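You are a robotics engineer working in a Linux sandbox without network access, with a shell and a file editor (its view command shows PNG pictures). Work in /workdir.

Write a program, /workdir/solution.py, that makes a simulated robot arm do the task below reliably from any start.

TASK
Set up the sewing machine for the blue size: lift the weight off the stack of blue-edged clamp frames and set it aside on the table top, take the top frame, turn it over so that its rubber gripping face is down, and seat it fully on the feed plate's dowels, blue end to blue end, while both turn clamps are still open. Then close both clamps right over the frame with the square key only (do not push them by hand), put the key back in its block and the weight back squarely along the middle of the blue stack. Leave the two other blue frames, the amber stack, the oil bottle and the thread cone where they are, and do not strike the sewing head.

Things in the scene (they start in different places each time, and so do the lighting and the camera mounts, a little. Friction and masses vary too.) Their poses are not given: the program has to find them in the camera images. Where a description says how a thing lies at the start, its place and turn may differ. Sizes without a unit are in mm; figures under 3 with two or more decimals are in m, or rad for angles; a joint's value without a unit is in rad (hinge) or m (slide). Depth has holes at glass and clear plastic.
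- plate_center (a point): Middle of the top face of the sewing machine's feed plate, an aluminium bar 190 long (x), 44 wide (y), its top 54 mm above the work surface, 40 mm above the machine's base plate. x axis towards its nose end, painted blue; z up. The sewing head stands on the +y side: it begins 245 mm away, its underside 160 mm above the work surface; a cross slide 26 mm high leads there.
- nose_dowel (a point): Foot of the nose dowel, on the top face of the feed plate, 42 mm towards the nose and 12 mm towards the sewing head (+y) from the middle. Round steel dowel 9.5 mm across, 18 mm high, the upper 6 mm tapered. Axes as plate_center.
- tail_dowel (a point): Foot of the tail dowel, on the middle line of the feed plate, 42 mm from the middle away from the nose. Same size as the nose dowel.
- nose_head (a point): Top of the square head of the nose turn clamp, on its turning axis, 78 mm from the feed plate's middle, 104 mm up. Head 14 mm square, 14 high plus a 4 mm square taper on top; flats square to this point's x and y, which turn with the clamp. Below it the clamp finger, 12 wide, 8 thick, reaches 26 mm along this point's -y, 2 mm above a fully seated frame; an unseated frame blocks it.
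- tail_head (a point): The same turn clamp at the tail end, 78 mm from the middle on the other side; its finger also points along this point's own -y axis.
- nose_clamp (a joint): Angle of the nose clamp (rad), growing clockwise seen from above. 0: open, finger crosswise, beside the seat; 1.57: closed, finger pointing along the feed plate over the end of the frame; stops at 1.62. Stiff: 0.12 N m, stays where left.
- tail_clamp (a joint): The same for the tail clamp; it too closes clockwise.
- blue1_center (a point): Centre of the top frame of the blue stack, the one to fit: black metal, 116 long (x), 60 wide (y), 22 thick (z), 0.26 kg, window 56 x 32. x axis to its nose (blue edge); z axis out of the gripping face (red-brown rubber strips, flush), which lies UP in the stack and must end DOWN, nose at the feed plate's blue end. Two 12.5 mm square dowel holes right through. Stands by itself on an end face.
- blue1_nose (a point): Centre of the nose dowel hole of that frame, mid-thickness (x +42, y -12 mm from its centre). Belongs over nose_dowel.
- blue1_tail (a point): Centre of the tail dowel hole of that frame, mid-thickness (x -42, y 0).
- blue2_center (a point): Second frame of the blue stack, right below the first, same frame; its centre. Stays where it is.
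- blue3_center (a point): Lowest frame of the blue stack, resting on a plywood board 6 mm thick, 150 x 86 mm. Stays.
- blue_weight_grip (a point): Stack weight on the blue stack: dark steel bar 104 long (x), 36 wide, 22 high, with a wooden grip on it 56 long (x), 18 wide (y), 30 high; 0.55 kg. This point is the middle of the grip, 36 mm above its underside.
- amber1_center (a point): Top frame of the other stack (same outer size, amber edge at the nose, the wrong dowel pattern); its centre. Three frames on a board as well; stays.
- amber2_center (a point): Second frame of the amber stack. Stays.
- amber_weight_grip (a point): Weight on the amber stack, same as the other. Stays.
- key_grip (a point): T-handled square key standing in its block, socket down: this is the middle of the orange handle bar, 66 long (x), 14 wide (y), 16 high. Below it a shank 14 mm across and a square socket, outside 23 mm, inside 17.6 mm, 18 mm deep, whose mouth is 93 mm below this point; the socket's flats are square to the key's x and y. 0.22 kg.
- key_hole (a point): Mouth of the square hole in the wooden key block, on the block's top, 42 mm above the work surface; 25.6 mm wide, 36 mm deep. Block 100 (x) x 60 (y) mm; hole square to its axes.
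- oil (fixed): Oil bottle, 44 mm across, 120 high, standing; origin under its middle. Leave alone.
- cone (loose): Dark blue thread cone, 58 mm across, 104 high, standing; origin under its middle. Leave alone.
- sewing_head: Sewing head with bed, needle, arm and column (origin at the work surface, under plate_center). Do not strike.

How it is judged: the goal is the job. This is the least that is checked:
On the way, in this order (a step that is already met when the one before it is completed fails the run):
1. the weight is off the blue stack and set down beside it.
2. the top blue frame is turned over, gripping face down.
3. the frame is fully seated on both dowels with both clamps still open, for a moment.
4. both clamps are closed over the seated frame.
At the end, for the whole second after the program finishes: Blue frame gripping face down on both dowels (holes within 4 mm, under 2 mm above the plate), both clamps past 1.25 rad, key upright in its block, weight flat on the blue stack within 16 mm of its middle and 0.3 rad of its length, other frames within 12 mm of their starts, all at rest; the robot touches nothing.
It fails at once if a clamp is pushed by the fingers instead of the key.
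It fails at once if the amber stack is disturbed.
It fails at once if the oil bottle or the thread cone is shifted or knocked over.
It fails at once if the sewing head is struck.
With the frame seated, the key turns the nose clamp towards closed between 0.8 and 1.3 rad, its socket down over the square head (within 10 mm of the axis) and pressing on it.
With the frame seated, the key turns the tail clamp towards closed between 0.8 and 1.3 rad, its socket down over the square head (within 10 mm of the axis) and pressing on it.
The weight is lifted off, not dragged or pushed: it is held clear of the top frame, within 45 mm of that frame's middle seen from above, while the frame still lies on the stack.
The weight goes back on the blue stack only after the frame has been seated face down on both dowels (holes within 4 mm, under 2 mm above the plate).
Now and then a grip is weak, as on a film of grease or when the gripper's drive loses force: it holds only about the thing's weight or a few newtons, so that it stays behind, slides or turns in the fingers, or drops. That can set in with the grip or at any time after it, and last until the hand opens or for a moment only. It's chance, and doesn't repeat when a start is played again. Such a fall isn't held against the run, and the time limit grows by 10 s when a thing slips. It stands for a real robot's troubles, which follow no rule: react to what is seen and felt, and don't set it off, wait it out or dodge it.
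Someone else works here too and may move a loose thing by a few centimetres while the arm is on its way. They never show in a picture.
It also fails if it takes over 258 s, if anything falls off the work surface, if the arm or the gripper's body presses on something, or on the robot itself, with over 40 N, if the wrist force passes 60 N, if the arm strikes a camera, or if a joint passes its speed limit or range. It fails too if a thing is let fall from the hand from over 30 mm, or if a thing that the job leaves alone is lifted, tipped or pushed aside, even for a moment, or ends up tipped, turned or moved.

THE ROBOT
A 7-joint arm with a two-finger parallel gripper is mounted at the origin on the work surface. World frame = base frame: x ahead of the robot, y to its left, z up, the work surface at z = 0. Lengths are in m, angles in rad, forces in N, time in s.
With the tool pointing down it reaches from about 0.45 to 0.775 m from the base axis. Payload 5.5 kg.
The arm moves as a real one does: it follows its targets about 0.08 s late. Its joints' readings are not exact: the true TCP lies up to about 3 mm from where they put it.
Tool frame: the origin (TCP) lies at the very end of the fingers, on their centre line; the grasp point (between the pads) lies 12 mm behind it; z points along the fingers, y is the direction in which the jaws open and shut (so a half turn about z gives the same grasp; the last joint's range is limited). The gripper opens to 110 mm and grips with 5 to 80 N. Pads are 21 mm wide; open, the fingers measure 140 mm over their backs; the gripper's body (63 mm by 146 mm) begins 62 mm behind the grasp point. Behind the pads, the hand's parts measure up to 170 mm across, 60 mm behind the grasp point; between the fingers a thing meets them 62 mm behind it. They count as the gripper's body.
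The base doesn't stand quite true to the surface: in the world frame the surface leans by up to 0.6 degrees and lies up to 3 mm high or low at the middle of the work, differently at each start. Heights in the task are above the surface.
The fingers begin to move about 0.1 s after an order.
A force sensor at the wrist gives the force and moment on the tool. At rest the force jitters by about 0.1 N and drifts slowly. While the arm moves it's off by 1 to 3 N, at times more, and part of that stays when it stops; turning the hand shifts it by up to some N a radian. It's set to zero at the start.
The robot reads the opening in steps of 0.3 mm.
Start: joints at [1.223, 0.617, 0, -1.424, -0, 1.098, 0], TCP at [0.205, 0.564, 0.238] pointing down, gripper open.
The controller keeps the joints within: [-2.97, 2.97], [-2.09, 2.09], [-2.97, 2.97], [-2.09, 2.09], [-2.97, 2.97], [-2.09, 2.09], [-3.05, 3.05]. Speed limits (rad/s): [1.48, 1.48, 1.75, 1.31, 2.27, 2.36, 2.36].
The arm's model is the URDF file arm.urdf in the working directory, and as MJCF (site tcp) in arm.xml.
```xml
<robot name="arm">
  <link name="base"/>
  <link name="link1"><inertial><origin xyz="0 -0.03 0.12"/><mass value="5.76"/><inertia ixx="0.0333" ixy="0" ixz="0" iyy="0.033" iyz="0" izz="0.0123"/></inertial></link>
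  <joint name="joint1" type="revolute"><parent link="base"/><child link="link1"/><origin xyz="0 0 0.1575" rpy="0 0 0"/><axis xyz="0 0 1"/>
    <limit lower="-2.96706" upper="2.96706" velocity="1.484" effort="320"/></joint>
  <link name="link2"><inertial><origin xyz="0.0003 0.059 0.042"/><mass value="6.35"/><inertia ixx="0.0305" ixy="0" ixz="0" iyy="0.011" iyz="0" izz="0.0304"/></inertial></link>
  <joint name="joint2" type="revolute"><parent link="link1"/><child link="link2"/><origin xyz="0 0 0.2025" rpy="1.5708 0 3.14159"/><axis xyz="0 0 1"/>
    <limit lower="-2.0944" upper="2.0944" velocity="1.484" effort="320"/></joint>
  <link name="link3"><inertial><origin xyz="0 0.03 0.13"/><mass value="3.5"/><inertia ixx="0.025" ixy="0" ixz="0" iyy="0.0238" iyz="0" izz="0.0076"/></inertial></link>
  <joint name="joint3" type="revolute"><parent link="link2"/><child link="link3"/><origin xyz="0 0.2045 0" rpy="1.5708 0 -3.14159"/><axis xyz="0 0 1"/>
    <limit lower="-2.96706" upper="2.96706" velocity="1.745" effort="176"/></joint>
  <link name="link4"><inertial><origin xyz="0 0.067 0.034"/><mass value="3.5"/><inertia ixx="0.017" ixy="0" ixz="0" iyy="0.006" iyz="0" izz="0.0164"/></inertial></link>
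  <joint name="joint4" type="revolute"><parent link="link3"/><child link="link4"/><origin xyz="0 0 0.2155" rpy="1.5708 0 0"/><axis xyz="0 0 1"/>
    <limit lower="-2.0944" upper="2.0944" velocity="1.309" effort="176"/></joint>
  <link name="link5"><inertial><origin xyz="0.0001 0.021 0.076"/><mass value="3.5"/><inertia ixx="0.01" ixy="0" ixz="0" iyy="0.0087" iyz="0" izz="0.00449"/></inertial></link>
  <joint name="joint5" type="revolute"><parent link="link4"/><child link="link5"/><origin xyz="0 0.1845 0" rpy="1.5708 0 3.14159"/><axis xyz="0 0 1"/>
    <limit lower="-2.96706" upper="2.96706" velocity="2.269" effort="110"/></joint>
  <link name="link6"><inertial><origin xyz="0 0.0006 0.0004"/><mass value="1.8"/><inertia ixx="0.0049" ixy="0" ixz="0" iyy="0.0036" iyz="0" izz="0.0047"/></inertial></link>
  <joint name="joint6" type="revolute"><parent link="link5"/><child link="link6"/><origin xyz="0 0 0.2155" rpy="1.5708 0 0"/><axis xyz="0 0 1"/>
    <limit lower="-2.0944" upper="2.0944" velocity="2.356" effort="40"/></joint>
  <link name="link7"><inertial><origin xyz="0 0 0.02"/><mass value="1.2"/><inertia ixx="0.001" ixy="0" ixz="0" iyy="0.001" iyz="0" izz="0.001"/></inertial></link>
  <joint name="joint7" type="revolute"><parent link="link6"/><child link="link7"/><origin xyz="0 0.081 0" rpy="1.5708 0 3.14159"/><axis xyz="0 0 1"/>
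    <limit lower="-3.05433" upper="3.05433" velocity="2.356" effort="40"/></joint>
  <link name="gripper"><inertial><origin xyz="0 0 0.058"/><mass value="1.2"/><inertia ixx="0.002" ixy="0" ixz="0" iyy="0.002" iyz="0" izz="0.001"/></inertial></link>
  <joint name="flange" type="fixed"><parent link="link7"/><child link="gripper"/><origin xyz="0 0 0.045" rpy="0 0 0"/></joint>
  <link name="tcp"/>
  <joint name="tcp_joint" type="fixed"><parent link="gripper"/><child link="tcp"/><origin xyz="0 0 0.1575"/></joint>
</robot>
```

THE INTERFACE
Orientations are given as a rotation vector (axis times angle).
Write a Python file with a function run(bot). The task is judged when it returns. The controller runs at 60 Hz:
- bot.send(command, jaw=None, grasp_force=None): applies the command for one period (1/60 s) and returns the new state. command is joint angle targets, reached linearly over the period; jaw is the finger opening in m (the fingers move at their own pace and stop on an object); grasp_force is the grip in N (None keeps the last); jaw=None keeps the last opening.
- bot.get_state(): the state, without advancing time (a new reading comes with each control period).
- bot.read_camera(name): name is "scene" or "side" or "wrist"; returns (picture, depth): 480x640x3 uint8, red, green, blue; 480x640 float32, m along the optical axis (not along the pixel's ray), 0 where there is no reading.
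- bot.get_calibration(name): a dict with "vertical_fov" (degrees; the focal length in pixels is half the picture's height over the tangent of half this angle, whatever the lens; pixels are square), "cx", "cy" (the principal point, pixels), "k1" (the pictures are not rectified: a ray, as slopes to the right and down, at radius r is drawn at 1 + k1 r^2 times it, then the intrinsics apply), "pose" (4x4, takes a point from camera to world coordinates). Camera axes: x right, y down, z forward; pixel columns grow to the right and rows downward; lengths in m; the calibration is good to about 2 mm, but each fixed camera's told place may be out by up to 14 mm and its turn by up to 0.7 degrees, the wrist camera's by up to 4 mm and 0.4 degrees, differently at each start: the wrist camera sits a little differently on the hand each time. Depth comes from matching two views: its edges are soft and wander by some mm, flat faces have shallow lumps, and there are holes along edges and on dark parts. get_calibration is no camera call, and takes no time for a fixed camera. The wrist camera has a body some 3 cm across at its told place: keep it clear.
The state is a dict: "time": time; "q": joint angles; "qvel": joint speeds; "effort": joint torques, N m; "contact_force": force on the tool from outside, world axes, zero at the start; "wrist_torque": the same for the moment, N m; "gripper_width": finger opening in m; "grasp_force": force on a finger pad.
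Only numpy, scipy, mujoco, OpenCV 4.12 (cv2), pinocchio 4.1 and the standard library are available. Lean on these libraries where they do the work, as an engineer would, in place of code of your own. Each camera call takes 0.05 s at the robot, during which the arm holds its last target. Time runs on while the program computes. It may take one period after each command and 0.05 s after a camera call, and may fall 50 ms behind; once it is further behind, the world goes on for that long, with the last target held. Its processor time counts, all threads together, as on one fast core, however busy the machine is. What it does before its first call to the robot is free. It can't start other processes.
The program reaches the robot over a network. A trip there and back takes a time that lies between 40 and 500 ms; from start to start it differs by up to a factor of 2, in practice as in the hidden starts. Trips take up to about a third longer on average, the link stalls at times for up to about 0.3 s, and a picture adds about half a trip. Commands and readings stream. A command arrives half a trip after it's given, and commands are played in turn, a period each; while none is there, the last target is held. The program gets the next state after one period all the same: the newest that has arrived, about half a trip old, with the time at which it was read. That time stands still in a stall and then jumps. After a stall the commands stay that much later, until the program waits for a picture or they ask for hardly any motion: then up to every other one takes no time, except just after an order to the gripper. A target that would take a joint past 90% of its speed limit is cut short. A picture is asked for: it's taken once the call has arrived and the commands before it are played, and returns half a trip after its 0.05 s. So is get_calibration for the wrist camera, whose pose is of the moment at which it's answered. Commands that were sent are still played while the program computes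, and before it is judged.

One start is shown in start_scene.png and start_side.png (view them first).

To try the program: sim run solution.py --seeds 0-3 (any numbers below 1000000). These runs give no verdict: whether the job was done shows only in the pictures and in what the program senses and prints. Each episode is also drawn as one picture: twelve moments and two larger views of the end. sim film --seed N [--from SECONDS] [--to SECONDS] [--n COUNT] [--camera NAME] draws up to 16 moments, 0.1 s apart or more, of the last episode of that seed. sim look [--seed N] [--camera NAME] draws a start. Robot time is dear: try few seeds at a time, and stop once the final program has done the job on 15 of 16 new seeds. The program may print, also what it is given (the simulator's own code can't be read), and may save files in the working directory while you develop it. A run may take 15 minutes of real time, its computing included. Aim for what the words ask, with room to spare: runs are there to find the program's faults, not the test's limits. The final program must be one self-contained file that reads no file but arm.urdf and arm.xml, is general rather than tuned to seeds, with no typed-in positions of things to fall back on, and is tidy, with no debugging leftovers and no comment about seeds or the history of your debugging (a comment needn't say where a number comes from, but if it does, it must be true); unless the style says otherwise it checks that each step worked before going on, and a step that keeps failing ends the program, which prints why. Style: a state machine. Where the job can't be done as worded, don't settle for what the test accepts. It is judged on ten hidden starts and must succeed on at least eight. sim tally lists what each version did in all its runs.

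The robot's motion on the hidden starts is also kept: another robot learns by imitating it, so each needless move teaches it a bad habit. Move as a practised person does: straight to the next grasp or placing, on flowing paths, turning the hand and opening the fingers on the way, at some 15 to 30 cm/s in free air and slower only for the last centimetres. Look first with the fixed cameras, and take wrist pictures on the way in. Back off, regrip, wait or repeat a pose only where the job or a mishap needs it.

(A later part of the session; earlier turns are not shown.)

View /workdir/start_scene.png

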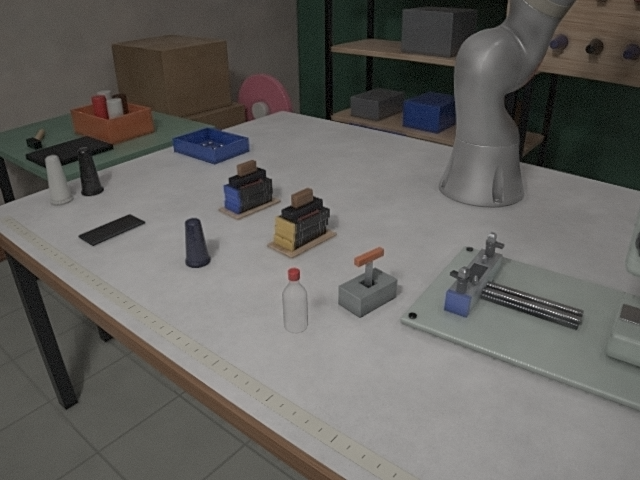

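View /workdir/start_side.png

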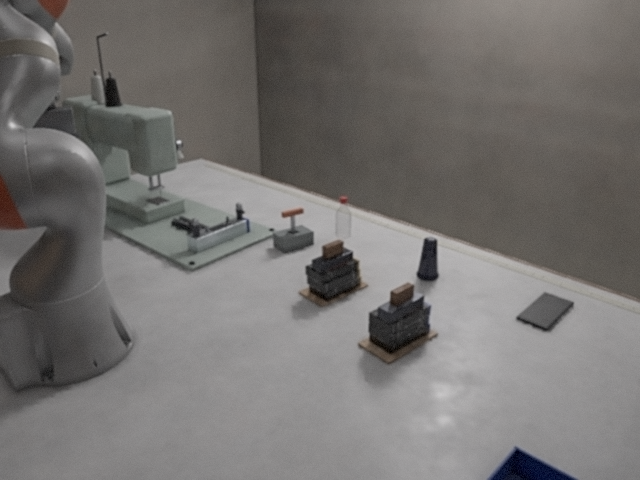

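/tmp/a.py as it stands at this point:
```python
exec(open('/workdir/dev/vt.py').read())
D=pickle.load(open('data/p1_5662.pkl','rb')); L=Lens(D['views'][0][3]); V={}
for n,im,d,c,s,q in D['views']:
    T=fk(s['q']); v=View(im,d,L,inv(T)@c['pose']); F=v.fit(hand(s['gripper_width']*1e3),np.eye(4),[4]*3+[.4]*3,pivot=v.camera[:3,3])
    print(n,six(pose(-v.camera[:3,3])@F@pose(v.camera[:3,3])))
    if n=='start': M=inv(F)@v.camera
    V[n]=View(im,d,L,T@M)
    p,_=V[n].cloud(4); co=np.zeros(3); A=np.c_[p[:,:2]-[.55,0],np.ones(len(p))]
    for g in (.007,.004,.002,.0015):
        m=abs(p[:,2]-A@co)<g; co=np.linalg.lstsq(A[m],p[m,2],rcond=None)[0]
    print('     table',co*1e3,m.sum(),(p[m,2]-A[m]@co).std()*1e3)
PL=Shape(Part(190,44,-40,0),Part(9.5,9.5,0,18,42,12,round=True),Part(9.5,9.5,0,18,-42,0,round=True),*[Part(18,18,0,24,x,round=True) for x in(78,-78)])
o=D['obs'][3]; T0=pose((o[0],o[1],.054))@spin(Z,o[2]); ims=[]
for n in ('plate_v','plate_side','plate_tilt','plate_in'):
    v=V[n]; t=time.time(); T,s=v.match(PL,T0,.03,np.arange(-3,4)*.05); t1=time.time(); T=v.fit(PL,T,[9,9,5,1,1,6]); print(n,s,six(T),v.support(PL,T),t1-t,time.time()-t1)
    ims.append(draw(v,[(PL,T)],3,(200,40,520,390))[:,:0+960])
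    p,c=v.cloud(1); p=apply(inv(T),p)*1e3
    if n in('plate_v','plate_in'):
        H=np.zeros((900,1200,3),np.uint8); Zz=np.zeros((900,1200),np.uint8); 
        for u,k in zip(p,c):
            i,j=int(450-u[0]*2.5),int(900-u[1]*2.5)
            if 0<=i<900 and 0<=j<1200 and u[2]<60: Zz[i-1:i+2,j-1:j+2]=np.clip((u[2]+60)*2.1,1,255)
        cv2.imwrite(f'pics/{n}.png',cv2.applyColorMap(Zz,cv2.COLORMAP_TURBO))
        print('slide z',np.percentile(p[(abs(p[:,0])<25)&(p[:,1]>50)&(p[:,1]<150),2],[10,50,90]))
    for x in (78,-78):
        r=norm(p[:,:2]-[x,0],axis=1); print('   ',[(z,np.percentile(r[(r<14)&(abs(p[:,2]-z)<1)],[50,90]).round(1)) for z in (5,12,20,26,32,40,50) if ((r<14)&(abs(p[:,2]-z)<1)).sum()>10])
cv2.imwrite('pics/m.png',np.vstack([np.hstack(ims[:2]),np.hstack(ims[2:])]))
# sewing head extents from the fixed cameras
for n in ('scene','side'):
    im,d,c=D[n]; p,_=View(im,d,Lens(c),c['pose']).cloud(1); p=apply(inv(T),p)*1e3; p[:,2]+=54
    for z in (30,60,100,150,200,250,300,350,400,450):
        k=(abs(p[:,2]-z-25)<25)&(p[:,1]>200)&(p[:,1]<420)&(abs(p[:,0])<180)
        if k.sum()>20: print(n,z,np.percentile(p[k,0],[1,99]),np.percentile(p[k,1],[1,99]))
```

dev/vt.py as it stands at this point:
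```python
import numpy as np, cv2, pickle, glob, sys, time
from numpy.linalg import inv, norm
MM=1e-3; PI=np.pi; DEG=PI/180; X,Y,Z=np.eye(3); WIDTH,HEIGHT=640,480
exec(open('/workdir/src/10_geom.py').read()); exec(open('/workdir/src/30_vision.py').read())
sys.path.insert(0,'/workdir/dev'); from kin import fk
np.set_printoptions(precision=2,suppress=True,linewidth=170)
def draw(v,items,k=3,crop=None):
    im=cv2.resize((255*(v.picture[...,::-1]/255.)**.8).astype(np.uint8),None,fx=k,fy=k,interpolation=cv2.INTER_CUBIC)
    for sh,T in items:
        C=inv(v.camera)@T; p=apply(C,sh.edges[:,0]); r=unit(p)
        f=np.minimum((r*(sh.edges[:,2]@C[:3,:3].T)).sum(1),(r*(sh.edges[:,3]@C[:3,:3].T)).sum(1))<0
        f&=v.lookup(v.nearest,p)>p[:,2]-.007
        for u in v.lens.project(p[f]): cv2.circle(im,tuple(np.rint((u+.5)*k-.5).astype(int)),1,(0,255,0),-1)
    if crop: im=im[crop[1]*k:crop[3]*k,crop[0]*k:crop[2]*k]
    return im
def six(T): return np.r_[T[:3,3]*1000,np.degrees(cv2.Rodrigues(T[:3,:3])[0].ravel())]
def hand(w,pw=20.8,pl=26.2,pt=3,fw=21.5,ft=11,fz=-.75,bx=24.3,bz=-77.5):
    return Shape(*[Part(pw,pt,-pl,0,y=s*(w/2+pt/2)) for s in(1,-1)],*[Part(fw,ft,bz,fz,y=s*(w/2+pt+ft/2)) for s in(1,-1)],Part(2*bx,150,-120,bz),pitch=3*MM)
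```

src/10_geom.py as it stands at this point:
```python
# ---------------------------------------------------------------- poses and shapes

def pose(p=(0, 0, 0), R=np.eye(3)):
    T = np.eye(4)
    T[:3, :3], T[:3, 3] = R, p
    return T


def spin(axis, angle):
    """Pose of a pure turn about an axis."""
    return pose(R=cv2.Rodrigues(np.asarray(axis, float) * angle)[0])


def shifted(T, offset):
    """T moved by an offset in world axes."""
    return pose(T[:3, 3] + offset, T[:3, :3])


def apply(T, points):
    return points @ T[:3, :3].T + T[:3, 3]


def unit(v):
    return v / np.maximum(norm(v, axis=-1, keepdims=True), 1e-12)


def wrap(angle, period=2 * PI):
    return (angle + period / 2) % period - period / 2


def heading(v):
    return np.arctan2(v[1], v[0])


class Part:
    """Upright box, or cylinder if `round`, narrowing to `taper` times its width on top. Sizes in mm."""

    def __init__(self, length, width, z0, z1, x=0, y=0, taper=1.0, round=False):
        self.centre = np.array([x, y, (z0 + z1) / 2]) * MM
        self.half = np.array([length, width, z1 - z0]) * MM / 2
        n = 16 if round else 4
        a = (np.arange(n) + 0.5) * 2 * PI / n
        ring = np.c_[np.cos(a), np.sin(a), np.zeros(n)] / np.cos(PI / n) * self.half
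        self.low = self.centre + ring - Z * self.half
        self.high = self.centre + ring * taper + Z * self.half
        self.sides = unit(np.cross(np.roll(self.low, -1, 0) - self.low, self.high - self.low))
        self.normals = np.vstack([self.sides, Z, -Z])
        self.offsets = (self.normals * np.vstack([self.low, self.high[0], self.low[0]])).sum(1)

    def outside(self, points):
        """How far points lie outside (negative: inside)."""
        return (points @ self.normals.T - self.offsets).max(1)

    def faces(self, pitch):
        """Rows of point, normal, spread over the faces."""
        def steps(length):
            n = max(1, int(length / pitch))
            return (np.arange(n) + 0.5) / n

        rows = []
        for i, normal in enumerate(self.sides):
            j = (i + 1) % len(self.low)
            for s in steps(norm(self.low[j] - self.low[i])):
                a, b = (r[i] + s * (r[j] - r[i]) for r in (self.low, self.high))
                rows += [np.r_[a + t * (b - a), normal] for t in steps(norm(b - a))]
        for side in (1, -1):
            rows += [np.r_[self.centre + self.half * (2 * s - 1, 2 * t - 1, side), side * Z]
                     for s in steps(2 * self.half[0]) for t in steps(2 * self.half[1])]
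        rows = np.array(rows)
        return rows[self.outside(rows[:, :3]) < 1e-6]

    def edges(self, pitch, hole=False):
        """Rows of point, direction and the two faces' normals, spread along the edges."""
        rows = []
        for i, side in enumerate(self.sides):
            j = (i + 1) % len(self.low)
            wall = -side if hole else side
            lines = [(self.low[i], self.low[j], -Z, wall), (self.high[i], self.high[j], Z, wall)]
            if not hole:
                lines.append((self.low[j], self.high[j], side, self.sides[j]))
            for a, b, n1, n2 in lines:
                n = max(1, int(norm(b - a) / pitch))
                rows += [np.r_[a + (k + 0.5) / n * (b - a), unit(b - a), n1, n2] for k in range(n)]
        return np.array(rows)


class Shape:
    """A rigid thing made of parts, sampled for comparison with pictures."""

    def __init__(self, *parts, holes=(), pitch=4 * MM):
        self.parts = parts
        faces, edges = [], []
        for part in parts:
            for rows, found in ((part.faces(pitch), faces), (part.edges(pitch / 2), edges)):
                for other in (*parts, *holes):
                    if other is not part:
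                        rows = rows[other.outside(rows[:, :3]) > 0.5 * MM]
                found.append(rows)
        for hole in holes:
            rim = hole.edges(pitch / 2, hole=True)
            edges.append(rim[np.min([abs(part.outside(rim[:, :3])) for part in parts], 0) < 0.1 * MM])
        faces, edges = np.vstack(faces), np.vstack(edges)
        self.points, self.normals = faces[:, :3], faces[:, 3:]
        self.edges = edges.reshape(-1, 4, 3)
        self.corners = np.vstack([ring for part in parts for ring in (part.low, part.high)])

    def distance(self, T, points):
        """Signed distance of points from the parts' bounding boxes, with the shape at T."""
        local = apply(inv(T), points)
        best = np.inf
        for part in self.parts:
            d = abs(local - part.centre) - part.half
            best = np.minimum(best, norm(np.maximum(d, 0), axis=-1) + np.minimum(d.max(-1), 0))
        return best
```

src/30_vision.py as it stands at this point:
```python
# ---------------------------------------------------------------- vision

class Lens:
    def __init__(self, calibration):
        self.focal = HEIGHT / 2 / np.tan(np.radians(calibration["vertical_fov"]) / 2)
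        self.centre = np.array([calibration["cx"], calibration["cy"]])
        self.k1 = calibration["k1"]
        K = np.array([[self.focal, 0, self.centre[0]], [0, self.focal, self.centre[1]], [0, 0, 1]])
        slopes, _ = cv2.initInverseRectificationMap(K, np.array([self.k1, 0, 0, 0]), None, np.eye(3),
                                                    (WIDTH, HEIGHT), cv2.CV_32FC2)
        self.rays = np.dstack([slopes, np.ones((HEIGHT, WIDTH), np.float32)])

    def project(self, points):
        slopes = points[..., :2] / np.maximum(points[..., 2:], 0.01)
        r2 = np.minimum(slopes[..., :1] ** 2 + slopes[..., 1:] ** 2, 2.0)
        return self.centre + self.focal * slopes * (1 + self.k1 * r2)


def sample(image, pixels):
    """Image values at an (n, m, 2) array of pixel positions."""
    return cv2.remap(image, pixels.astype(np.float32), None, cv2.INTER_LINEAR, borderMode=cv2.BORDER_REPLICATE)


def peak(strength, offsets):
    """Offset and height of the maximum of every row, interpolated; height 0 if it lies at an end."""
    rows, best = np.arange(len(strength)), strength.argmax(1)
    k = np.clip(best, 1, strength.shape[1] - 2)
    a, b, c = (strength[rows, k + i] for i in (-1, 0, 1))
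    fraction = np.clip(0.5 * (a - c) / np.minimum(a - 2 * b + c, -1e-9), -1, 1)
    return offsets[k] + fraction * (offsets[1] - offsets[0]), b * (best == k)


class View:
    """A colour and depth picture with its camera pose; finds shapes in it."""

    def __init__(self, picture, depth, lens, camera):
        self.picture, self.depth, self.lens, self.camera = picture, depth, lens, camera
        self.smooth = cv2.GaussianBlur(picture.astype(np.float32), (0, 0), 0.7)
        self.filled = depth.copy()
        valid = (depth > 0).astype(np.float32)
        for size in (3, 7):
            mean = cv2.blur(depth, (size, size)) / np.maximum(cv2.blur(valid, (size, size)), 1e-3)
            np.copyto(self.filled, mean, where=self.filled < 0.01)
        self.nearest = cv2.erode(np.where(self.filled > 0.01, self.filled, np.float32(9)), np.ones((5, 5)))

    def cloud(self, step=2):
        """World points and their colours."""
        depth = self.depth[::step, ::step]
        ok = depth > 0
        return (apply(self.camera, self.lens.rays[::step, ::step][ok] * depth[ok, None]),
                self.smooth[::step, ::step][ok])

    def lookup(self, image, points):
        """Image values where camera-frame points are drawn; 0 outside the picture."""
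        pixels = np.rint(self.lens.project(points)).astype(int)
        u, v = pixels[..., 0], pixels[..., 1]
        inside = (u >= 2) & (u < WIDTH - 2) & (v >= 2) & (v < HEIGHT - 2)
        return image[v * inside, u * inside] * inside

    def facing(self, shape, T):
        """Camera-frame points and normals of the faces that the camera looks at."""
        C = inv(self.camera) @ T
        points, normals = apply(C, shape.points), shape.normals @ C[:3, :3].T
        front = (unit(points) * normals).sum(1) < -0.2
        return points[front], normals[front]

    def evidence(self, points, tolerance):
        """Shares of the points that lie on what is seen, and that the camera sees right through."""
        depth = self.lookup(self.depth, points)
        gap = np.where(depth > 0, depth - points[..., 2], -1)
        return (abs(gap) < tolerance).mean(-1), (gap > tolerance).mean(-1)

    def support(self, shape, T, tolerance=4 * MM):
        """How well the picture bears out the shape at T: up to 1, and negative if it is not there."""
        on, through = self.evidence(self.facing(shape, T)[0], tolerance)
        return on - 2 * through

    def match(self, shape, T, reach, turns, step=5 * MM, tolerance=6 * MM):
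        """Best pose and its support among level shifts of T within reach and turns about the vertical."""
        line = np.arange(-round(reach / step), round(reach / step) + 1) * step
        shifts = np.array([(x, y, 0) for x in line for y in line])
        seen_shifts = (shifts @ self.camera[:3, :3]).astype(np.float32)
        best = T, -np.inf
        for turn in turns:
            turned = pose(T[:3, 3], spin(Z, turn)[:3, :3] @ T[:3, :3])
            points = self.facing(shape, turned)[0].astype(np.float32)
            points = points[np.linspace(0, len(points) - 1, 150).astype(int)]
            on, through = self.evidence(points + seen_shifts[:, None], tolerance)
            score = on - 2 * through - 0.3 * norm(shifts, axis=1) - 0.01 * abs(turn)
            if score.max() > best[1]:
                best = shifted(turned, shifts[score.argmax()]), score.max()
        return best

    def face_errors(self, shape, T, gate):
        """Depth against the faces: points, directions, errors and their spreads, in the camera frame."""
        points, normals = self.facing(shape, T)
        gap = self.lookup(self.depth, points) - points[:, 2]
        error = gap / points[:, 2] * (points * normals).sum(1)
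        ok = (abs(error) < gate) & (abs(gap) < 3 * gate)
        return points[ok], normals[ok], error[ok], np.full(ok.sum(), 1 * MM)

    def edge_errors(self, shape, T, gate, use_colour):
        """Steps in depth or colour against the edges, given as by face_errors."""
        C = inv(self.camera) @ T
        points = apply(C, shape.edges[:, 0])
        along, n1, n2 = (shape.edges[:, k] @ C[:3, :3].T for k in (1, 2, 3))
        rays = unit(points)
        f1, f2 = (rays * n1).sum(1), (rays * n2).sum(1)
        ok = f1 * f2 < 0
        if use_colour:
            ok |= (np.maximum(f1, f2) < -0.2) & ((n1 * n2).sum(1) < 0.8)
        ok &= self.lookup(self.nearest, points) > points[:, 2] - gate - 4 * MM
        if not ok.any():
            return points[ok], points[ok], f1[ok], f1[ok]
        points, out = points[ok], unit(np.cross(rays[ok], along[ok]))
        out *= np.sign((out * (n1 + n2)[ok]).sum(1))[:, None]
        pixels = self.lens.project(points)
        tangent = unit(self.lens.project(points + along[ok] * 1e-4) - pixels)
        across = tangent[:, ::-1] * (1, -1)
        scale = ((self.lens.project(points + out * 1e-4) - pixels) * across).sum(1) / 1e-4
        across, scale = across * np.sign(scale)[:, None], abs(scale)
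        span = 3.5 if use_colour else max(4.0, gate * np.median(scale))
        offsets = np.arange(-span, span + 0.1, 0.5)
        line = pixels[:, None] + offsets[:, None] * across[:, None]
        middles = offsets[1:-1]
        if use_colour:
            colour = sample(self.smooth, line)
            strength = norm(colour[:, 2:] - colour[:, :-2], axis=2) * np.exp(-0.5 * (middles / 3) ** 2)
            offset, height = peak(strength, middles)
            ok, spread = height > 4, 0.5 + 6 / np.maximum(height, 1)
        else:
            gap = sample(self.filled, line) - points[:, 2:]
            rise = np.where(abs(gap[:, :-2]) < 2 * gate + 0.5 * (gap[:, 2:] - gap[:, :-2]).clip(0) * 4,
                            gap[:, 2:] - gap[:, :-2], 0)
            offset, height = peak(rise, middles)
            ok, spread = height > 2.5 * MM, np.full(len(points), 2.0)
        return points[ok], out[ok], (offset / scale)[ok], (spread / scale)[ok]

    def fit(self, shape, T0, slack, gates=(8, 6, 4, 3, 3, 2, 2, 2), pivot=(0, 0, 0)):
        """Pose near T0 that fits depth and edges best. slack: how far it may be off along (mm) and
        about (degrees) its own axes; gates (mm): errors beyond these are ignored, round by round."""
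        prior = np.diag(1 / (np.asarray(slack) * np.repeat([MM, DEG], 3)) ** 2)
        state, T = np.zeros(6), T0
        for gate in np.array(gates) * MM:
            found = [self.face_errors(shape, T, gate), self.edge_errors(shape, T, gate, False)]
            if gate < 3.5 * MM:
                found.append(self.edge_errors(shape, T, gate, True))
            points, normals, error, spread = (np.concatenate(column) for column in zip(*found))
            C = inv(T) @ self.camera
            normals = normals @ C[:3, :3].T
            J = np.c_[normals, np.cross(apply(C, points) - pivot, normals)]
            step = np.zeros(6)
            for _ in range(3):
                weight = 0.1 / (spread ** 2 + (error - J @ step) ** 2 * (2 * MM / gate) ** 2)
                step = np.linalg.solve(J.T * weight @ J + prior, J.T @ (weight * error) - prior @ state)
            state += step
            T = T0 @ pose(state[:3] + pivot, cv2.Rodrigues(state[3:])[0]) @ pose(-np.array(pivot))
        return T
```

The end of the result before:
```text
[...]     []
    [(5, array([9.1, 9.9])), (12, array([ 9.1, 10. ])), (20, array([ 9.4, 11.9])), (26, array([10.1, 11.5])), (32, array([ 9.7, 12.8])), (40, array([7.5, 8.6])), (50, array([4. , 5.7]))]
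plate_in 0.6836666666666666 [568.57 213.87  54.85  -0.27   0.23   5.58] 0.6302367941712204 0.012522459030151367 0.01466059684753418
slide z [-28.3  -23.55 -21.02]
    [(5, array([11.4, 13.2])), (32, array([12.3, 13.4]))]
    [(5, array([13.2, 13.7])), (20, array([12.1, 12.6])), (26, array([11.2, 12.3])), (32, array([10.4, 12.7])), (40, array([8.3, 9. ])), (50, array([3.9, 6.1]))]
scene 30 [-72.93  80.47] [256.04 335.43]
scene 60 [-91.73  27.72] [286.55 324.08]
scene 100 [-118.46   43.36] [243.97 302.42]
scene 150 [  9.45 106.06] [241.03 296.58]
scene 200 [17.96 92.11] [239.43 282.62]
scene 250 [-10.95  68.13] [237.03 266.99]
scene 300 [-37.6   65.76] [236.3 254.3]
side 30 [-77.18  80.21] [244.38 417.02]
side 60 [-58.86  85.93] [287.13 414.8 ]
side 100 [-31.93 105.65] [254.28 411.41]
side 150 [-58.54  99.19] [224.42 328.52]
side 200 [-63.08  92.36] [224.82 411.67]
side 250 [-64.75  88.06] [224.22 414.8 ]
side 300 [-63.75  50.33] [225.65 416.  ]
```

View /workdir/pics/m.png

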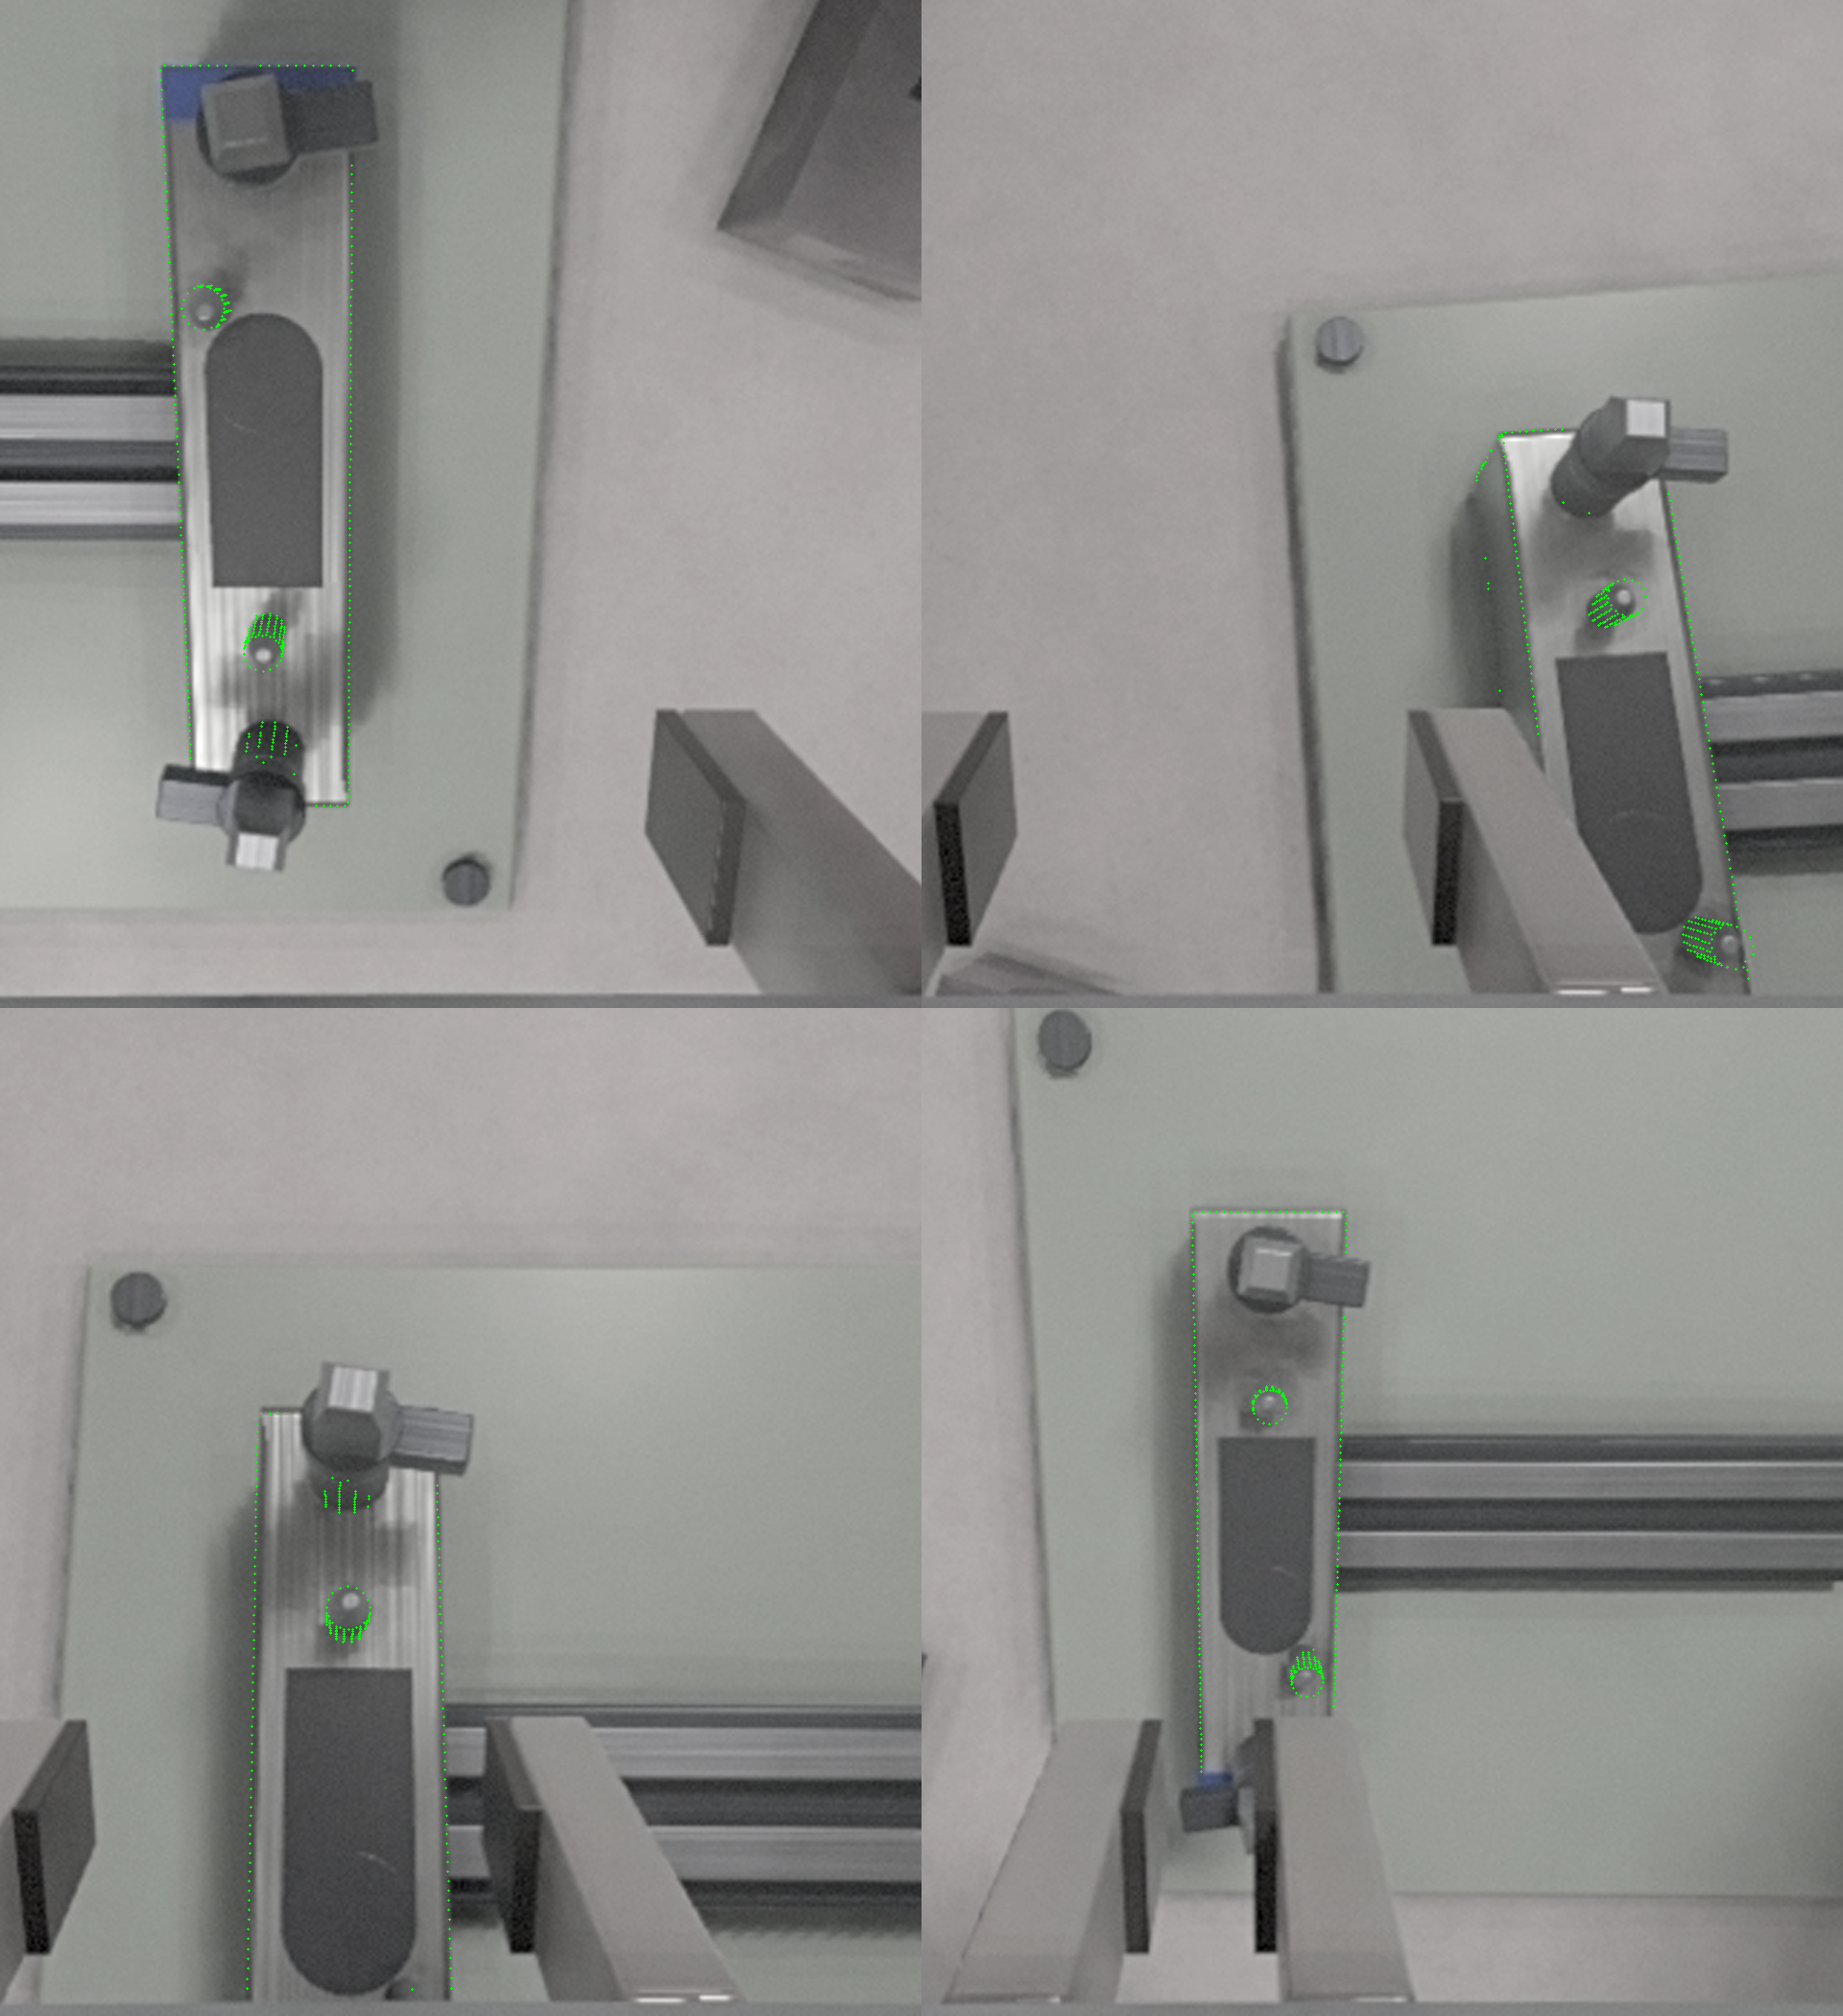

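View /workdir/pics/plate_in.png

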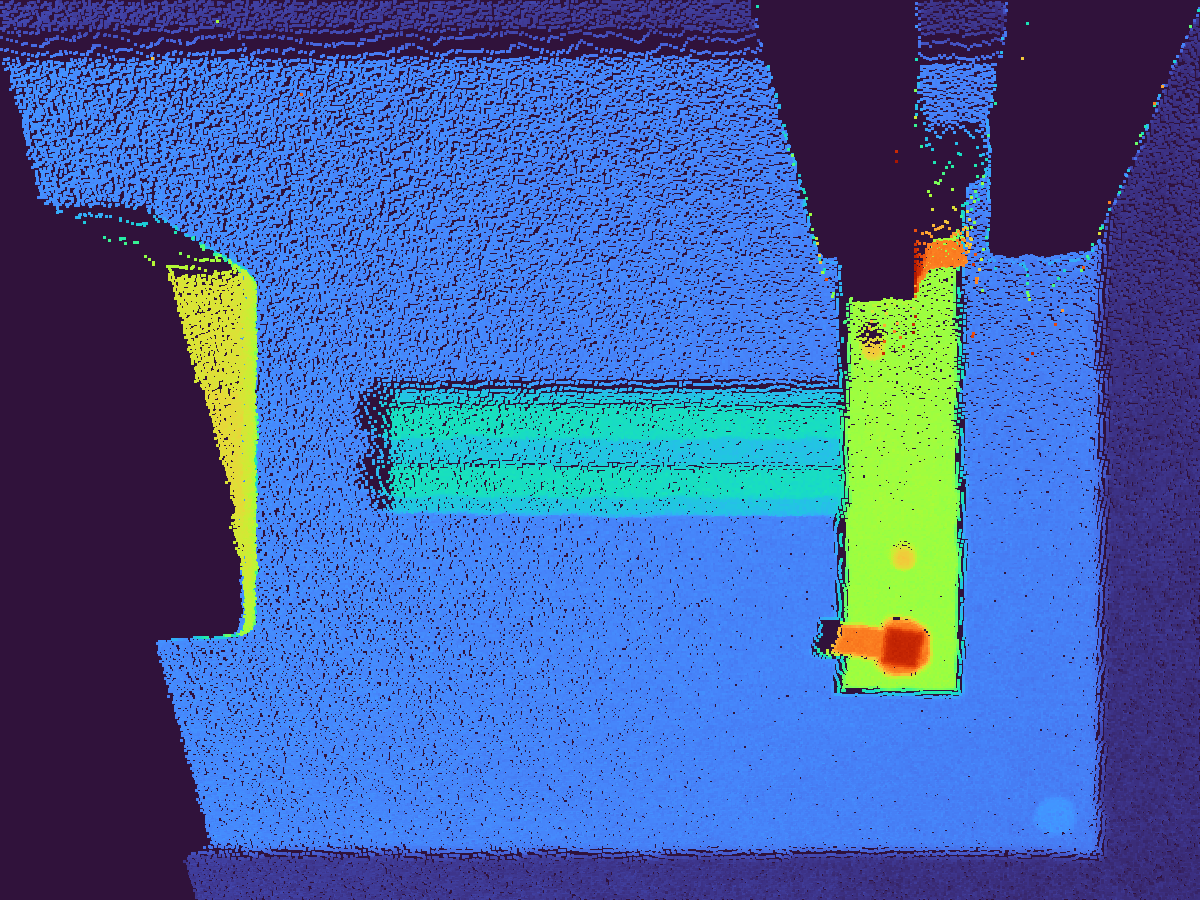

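```bash
cd /workdir; cat > /tmp/b.py <<'E'
src=open('/tmp/a.py').read().split("o=D['obs'][3]")[0].replace("print(","(lambda *a:0)(")
exec(src)
o=D['obs'][3]; T0=pose((.5684,.2135,.0548))@spin(Z,5.58*DEG)
for n in ('plate_v','plate_in'):
    v=V[n]; T=v.fit(PL,T0,[9,9,5,1,1,6]); C=inv(v.camera)@T
    for lab,pts,s in (('x',lambda s:np.c_[s,0*s,0*s],np.arange(-36,50,.1)),('y',lambda s:np.c_[0*s-10,s,0*s],np.arange(-26,26,.1))):
        g=sample(v.smooth,L.project(apply(C,pts(s)*MM))[None])[0].mean(1); d=abs(g[4:]-g[:-4]); 
        k=[i for i in range(6,len(d)-6) if d[i]==d[i-6:i+7].max() and d[i]>2.5]; print(n,lab,[(round(s[i+2],1),round(float(d[i]),1)) for i in k])
E
python3 /tmp/b.py
```

```text
plate_v x [(np.float64(-34.5), 11.0), (np.float64(-30.1), 25.1), (np.float64(40.0), 16.0), (np.float64(40.1), 16.0)]
plate_v y [(np.float64(-20.6), 14.3), (np.float64(-17.4), 2.8), (np.float64(-14.9), 24.5), (np.float64(14.3), 25.8), (np.float64(20.2), 22.6), (np.float64(21.9), 11.5)]
plate_in x [(np.float64(-33.4), 6.0), (np.float64(-30.8), 8.9), (np.float64(-30.6), 8.9), (np.float64(40.4), 9.1), (np.float64(40.6), 9.1)]
plate_in y [(np.float64(-21.6), 8.8), (np.float64(-15.7), 10.3), (np.float64(-15.5), 10.3), (np.float64(13.7), 9.2), (np.float64(13.9), 9.2), (np.float64(21.0), 9.9), (np.float64(21.2), 9.9)]
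```

```bash
cd /workdir; python3 - <<'E'
s=open('src/10_geom.py').read()
s=s.replace('''    """A rigid thing made of parts, sampled for comparison with pictures."""

    def __init__(self, *parts, holes=(), pitch=4 * MM):''','''    """A rigid thing made of parts, with holes and painted marks, sampled for comparison with pictures."""

    def __init__(self, *parts, holes=(), marks=(), pitch=4 * MM):''')
s=s.replace('''        faces, edges = np.vstack(faces), np.vstack(edges)
''','''        for mark in marks:
            rim = mark.edges(pitch / 2, hole=True)
            rim = rim[rim[:, 8] > 0]
            edges.append(np.c_[rim[:, :9], rim[:, 6:9]])
        faces, edges = np.vstack(faces), np.vstack(edges)
''')
s=s.replace('''            d = abs(local - part.centre) - part.half
            best = np.minimum(best, norm(np.maximum(d, 0), axis=-1) + np.minimum(d.max(-1), 0))
        return best
''','''            d = np.maximum(abs(local - part.centre) - part.half, 0)
            best = np.minimum(best, np.einsum("...i,...i", d, d))
        return np.sqrt(best)
''').replace("Signed distance of","Distance of")
s=s.replace('''        self.corners = np.vstack([ring for part in parts for ring in (part.low, part.high)])
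''','''        self.corners = np.vstack([ring for part in parts for ring in (part.low, part.high)])
        self.outline = np.vstack([self.corners, self.edges[::6, 0]])
''')
s=s.replace('''class Part:''','''def angle_between(a, b):
    return np.arccos(np.clip(a @ b, -1, 1))


def turn_between(a, b):
    """Pose of the least turn that takes direction a to b."""
    return spin(unit(np.cross(a, b)), angle_between(a, b))


class Part:''')
open('src/10_geom.py','w').write(s)
s=open('src/30_vision.py').read()
s=s.replace('''            ok |= (np.maximum(f1, f2) < -0.2) & ((n1 * n2).sum(1) < 0.8)''','''            bend = (n1 * n2).sum(1)
            ok |= (np.maximum(f1, f2) < -0.2) & ((bend < 0.8) | (bend > 0.999))''')
s=s.replace("out *= np.sign((out * (n1 + n2)[ok]).sum(1))[:, None]","out[(out * (n1 + n2)[ok]).sum(1) < 0] *= -1")
s=s.replace('''            rise = np.where(abs(gap[:, :-2]) < 2 * gate + 0.5 * (gap[:, 2:] - gap[:, :-2]).clip(0) * 4,
                            gap[:, 2:] - gap[:, :-2], 0)
            offset, height = peak(rise, middles)''','''            rise = (gap[:, 2:] - gap[:, :-2]).clip(0)
            offset, height = peak(rise * (abs(gap[:, :-2]) < 2 * (gate + rise)), middles)''')
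s=s.replace('''    def face_errors(self''','''    def colours(self, shape, T, where):
        """Colours of those of the shape's face points, picked by a mask, that are in sight."""
        C = inv(self.camera) @ T
        points = apply(C, shape.points[where])
        front = (points * (shape.normals[where] @ C[:3, :3].T)).sum(1) < 0
        points = points[front & (abs(self.lookup(self.filled, points) - points[:, 2]) < 6 * MM)]
        u, v = np.rint(self.lens.project(points)).astype(int).T
        return self.smooth[v, u]

    def face_errors(self''')
s+='''def fit_plane(points, gates):
    """z = a x + b y + c through the points near z = 0, closing in gate by gate; None if too few."""
    A, plane = np.c_[points[:, :2], np.ones(len(points))], np.zeros(3)
    for gate in gates:
        near = abs(points[:, 2] - A @ plane) < gate * MM
        if near.sum() < 1500:
            return None
        plane = np.linalg.lstsq(A[near], points[near, 2], rcond=None)[0]
    return plane


def blobs(points, cell, least, crowd=1):
    """Groups of points that hang together seen from above, largest first."""
    if len(points) == 0:
        return []
    cells = tuple(((points[:, :2] - points[:, :2].min(0)) / cell).astype(int).T)
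    count = np.zeros([c.max() + 1 for c in cells])
    np.add.at(count, cells, 1)
    labels, n = ndimage.label(count >= crowd, np.ones((3, 3)))
    groups = [points[labels[cells] == k + 1] for k in range(n)]
    return sorted((g for g in groups if len(g) >= least), key=len, reverse=True)


def is_blue(colours):
    return colours[:, 2] > 1.3 * colours[:, 0] + 8


def is_amber(colours):
    return colours[:, 1] > 1.3 * colours[:, 2] + 8


def is_reddish(colours):
    return colours[:, 0] > 1.13 * colours[:, 1] + 3


'''
open('src/30_vision.py','w').write(s)
E
cat > src/00_head.py <<'E'
"""Set up the sewing machine for the blue size.

A state machine (class Job) parks the weight, stands the top blue frame on its end, takes it again from
its other face, seats it, closes both clamps with the key and puts key and weight back.

Things are found roughly with a fixed camera, and finely by fitting their shapes to a wrist picture on
the way in to every grasp and placing. What is in the hand is measured in the same picture as its goal.
The arm is stiff, so things are put down in a light grip, in which they can give way.
"""
from collections import Counter, deque, namedtuple
from enum import Enum, auto
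from itertools import product

import cv2
import mujoco
import numpy as np
from numpy.linalg import inv, norm
from scipy import ndimage
from scipy.signal import windows

cv2.setNumThreads(1)

MM, PI, DEG = 1e-3, np.pi, np.pi / 180
X, Y, Z = np.eye(3)
WIDTH, HEIGHT = 640, 480
RATE = 60

FAST, NEAR, SLOW = 0.27, 0.11, 0.04     # m/s: in free air, near things, on the last centimetres
FIRM, LIGHT = 50.0, 16.0                # N: grip for carrying, and for putting down
BUMP, CRASH = 12.0, 25.0                # N: jump in force that stops a placing, or any other move
CLEARANCE = 25 * MM                     # kept from everything on the way
HOVER = 70 * MM                         # how far short of a grasp the wrist picture is taken
SEEN = 0.2                              # least support for a thing to count as seen
SHUT, SHUT_ENOUGH = 1.55, 1.42          # rad: clamp angle aimed for, and accepted
KEY_PLAY = np.arcsin(17.6 / 14 / np.sqrt(2)) - PI / 4   # rad: turn before the socket drives the head
MAX_SETBACKS = 4                        # in any one state


E
cat > src/20_models.py <<'E'
# ---------------------------------------------------------------- the things (sizes in mm)

WINDOW = Part(56, 32, -11, 11)
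FRAME = Shape(Part(116, 60, -11, 11), pitch=3 * MM,
              holes=[WINDOW, Part(12.5, 12.5, -11, 11, 42, -12), Part(12.5, 12.5, -11, 11, -42)])
WEIGHT = Shape(Part(104, 36, 0, 22), Part(56, 18, 22, 52), pitch=3 * MM)
PILE = Shape(Part(116, 60, -44, 0), Part(150, 86, -50, -44), holes=[Part(56, 32, -44, 0)])
STACK = Shape(Part(150, 86, 0, 6), Part(116, 60, 6, 72), Part(104, 36, 72, 94), Part(56, 18, 94, 124))
KEY = Shape(Part(66, 14, -8, 8), Part(14, 14, -71, -8, round=True), Part(23, 23, -93, -71), pitch=2 * MM)
BLOCK = Shape(Part(100, 60, 0, 42), holes=[Part(25.6, 25.6, 6, 42)])
KEY_AND_BLOCK = Shape(Part(100, 60, 0, 42), Part(14, 14, 42, 91), Part(66, 14, 91, 107))
PLATE = Shape(Part(189, 43, -40, 0),
              *[Part(9.5, 9.5, 0, 12, *at, round=True) for at in ((42, 12), (-42, 0))],
              *[Part(9.5, 9.5, 12, 18, *at, taper=0.45, round=True) for at in ((42, 12), (-42, 0))],
              *[Part(17, 17, 0, 24, x, round=True) for x in (78, -78)],
              marks=[Part(55.8, 29.2, -1, 0, -2.3), Part(29.2, 29.2, -1, 0, 25.6, round=True)], pitch=3 * MM)
CLAMP = Shape(Part(14, 14, -18, -4), Part(14, 14, -4, 0, taper=0.65), Part(21, 21, -26, -18, round=True),
              Part(12, 26, -26, -18, y=-13), pitch=1.5 * MM)
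MACHINE = Shape(Part(320, 800, -54, -40, y=320), Part(54, 190, -40, -22, y=115),
                Part(190, 480, -40, 450, 18, 475), pitch=0.1)     # base plate, cross slide, sewing head

SHAPES = dict(frame=FRAME, weight=WEIGHT, pile=PILE, amber=STACK, key=KEY, block=BLOCK, plate=PLATE,
              nose=CLAMP, tail=CLAMP, machine=MACHINE)
OPEN_CLAMPS = dict(tail=pose((-78 * MM, 0, 50 * MM)) @ spin(Z, PI), nose=pose((78 * MM, 0, 50 * MM)))
SEAT = pose(11 * MM * Z) @ spin(X, PI)      # the frame on the plate
KEY_IN_BLOCK = pose(99 * MM * Z)
KEY_ON_HEAD = pose(75 * MM * Z)
NOSE_UP, FACE_DOWN, ON_SIDE = spin(Y, -PI / 2), spin(X, PI), spin(X, PI / 2)
RESTS = dict(frame=[pose(), NOSE_UP, ON_SIDE], weight=[pose(), ON_SIDE, spin(X, 105 * DEG)],
             key=[pose(), spin(X, 87 * DEG)])   # ways of lying after a fall


def visible_hand(opening):
    """What the wrist camera sees of the gripper, in the tool frame."""
    half = opening / MM / 2
    return Shape(*[Part(20.8, 3, -26.2, 0, y=side * (half + 1.5)) for side in (1, -1)],
                 *[Part(21.5, 11, -77.5, -0.75, y=side * (half + 8.5)) for side in (1, -1)],
                 Part(48.6, 150, -120, -77.5), pitch=3 * MM)


HAND_BODY = Shape(Part(63, 146, -150, -74), Part(50, 170, -95, -72), pitch=16 * MM).outline
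FINGER = Shape(Part(21.5, 15, -74, 0, y=7.5), pitch=4 * MM).outline

# tool: the tool's pose on the thing; rank: lower is preferred; final: fit for putting the thing to use
Grasp = namedtuple("Grasp", "tool width rank final")


def grasp(point, approach, jaws, width, rank, final):
    """Grasp with the middle of the pads at a point (mm)."""
    R = np.c_[np.cross(jaws, approach), jaws, approach]
    return Grasp(pose(np.array(point) * MM + 12 * MM * approach, R), width * MM, rank, final)


def frame_grasps():
    """Slanted grasps across the width from either face, and across the thickness for a frame on its side."""
    for face, end, side in product((1, -1), repeat=3):
        for rank, (slant, shift) in enumerate([(30, 0), (25, 6), (20, 14)]):
            approach = -np.array([end * np.sin(slant * DEG), 0, face * np.cos(slant * DEG)])
            camera_facing = side == -face * end
            yield grasp((end * shift, 0, 7 * face), approach, side * Y, 60,
                        rank + 3 * (end < 0) + 6 * (not camera_facing), face < 0)
        yield grasp((0, 8 * face, 0), -unit(np.array([end, face, 0])), side * Z, 22, 12, False)


def upright_grasps(height, across, along, lying_heights):
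    """From above across a handle; and, for a thing on its side, slanted by the handle's ends."""
    for side in (1, -1):
        yield grasp((0, 0, height), -Z, side * Y, across, 0, True)
        for face, (out, up) in product((1, -1), lying_heights):
            yield grasp((0, face * out, up), -unit(np.array([0, face, 1])), side * X, along, 1, False)


GRASPS = dict(frame=list(frame_grasps()), weight=list(upright_grasps(38, 18, 56, [(3, 40)])),
              key=list(upright_grasps(0, 14, 66, [(11, 3)])))


E
cat > src/40_world.py <<'E'
# ---------------------------------------------------------------- what is where

class World:
    """The believed poses of the things and of the work surface."""

    def __init__(self):
        self.at = {}
        self.shapes = dict(SHAPES)
        self.clutter = []
        self.plane = np.zeros(3)

    def height(self, points):
        return points[..., 2] - points[..., :2] @ self.plane[:2] - self.plane[2]

    def on_surface(self, xy, yaw=0.0):
        up = unit(np.r_[-self.plane[:2], 1])
        return pose(np.r_[xy, xy @ self.plane[:2] + self.plane[2]]) @ turn_between(Z, up) @ spin(Z, yaw)

    def resting(self, name, xy, yaw, attitude):
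        """Pose of a thing that rests on the surface in an attitude."""
        drop = apply(attitude, self.shapes[name].corners)[:, 2].min()
        return self.on_surface(xy, yaw) @ pose(-drop * Z) @ attitude

    def set_plate(self, T):
        for name, local in OPEN_CLAMPS.items():
            self.at[name] = T @ local @ spin(Z, -self.clamp_angle(name) if name in self.at else 0)
        self.at["plate"] = self.at["machine"] = T

    def clamp_angle(self, name):
        return -heading((inv(self.at["plate"] @ OPEN_CLAMPS[name]) @ self.at[name])[:, 0])

    def add_clutter(self, points):
        """Enters whatever the points belong to as an upright obstacle."""
        centre, size, angle = cv2.minAreaRect(points[:, :2].astype(np.float32))
        length, width = np.maximum(np.array(size) / MM + 10, 55)
        name = f"clutter {len(self.clutter)}"
        self.clutter.append(name)
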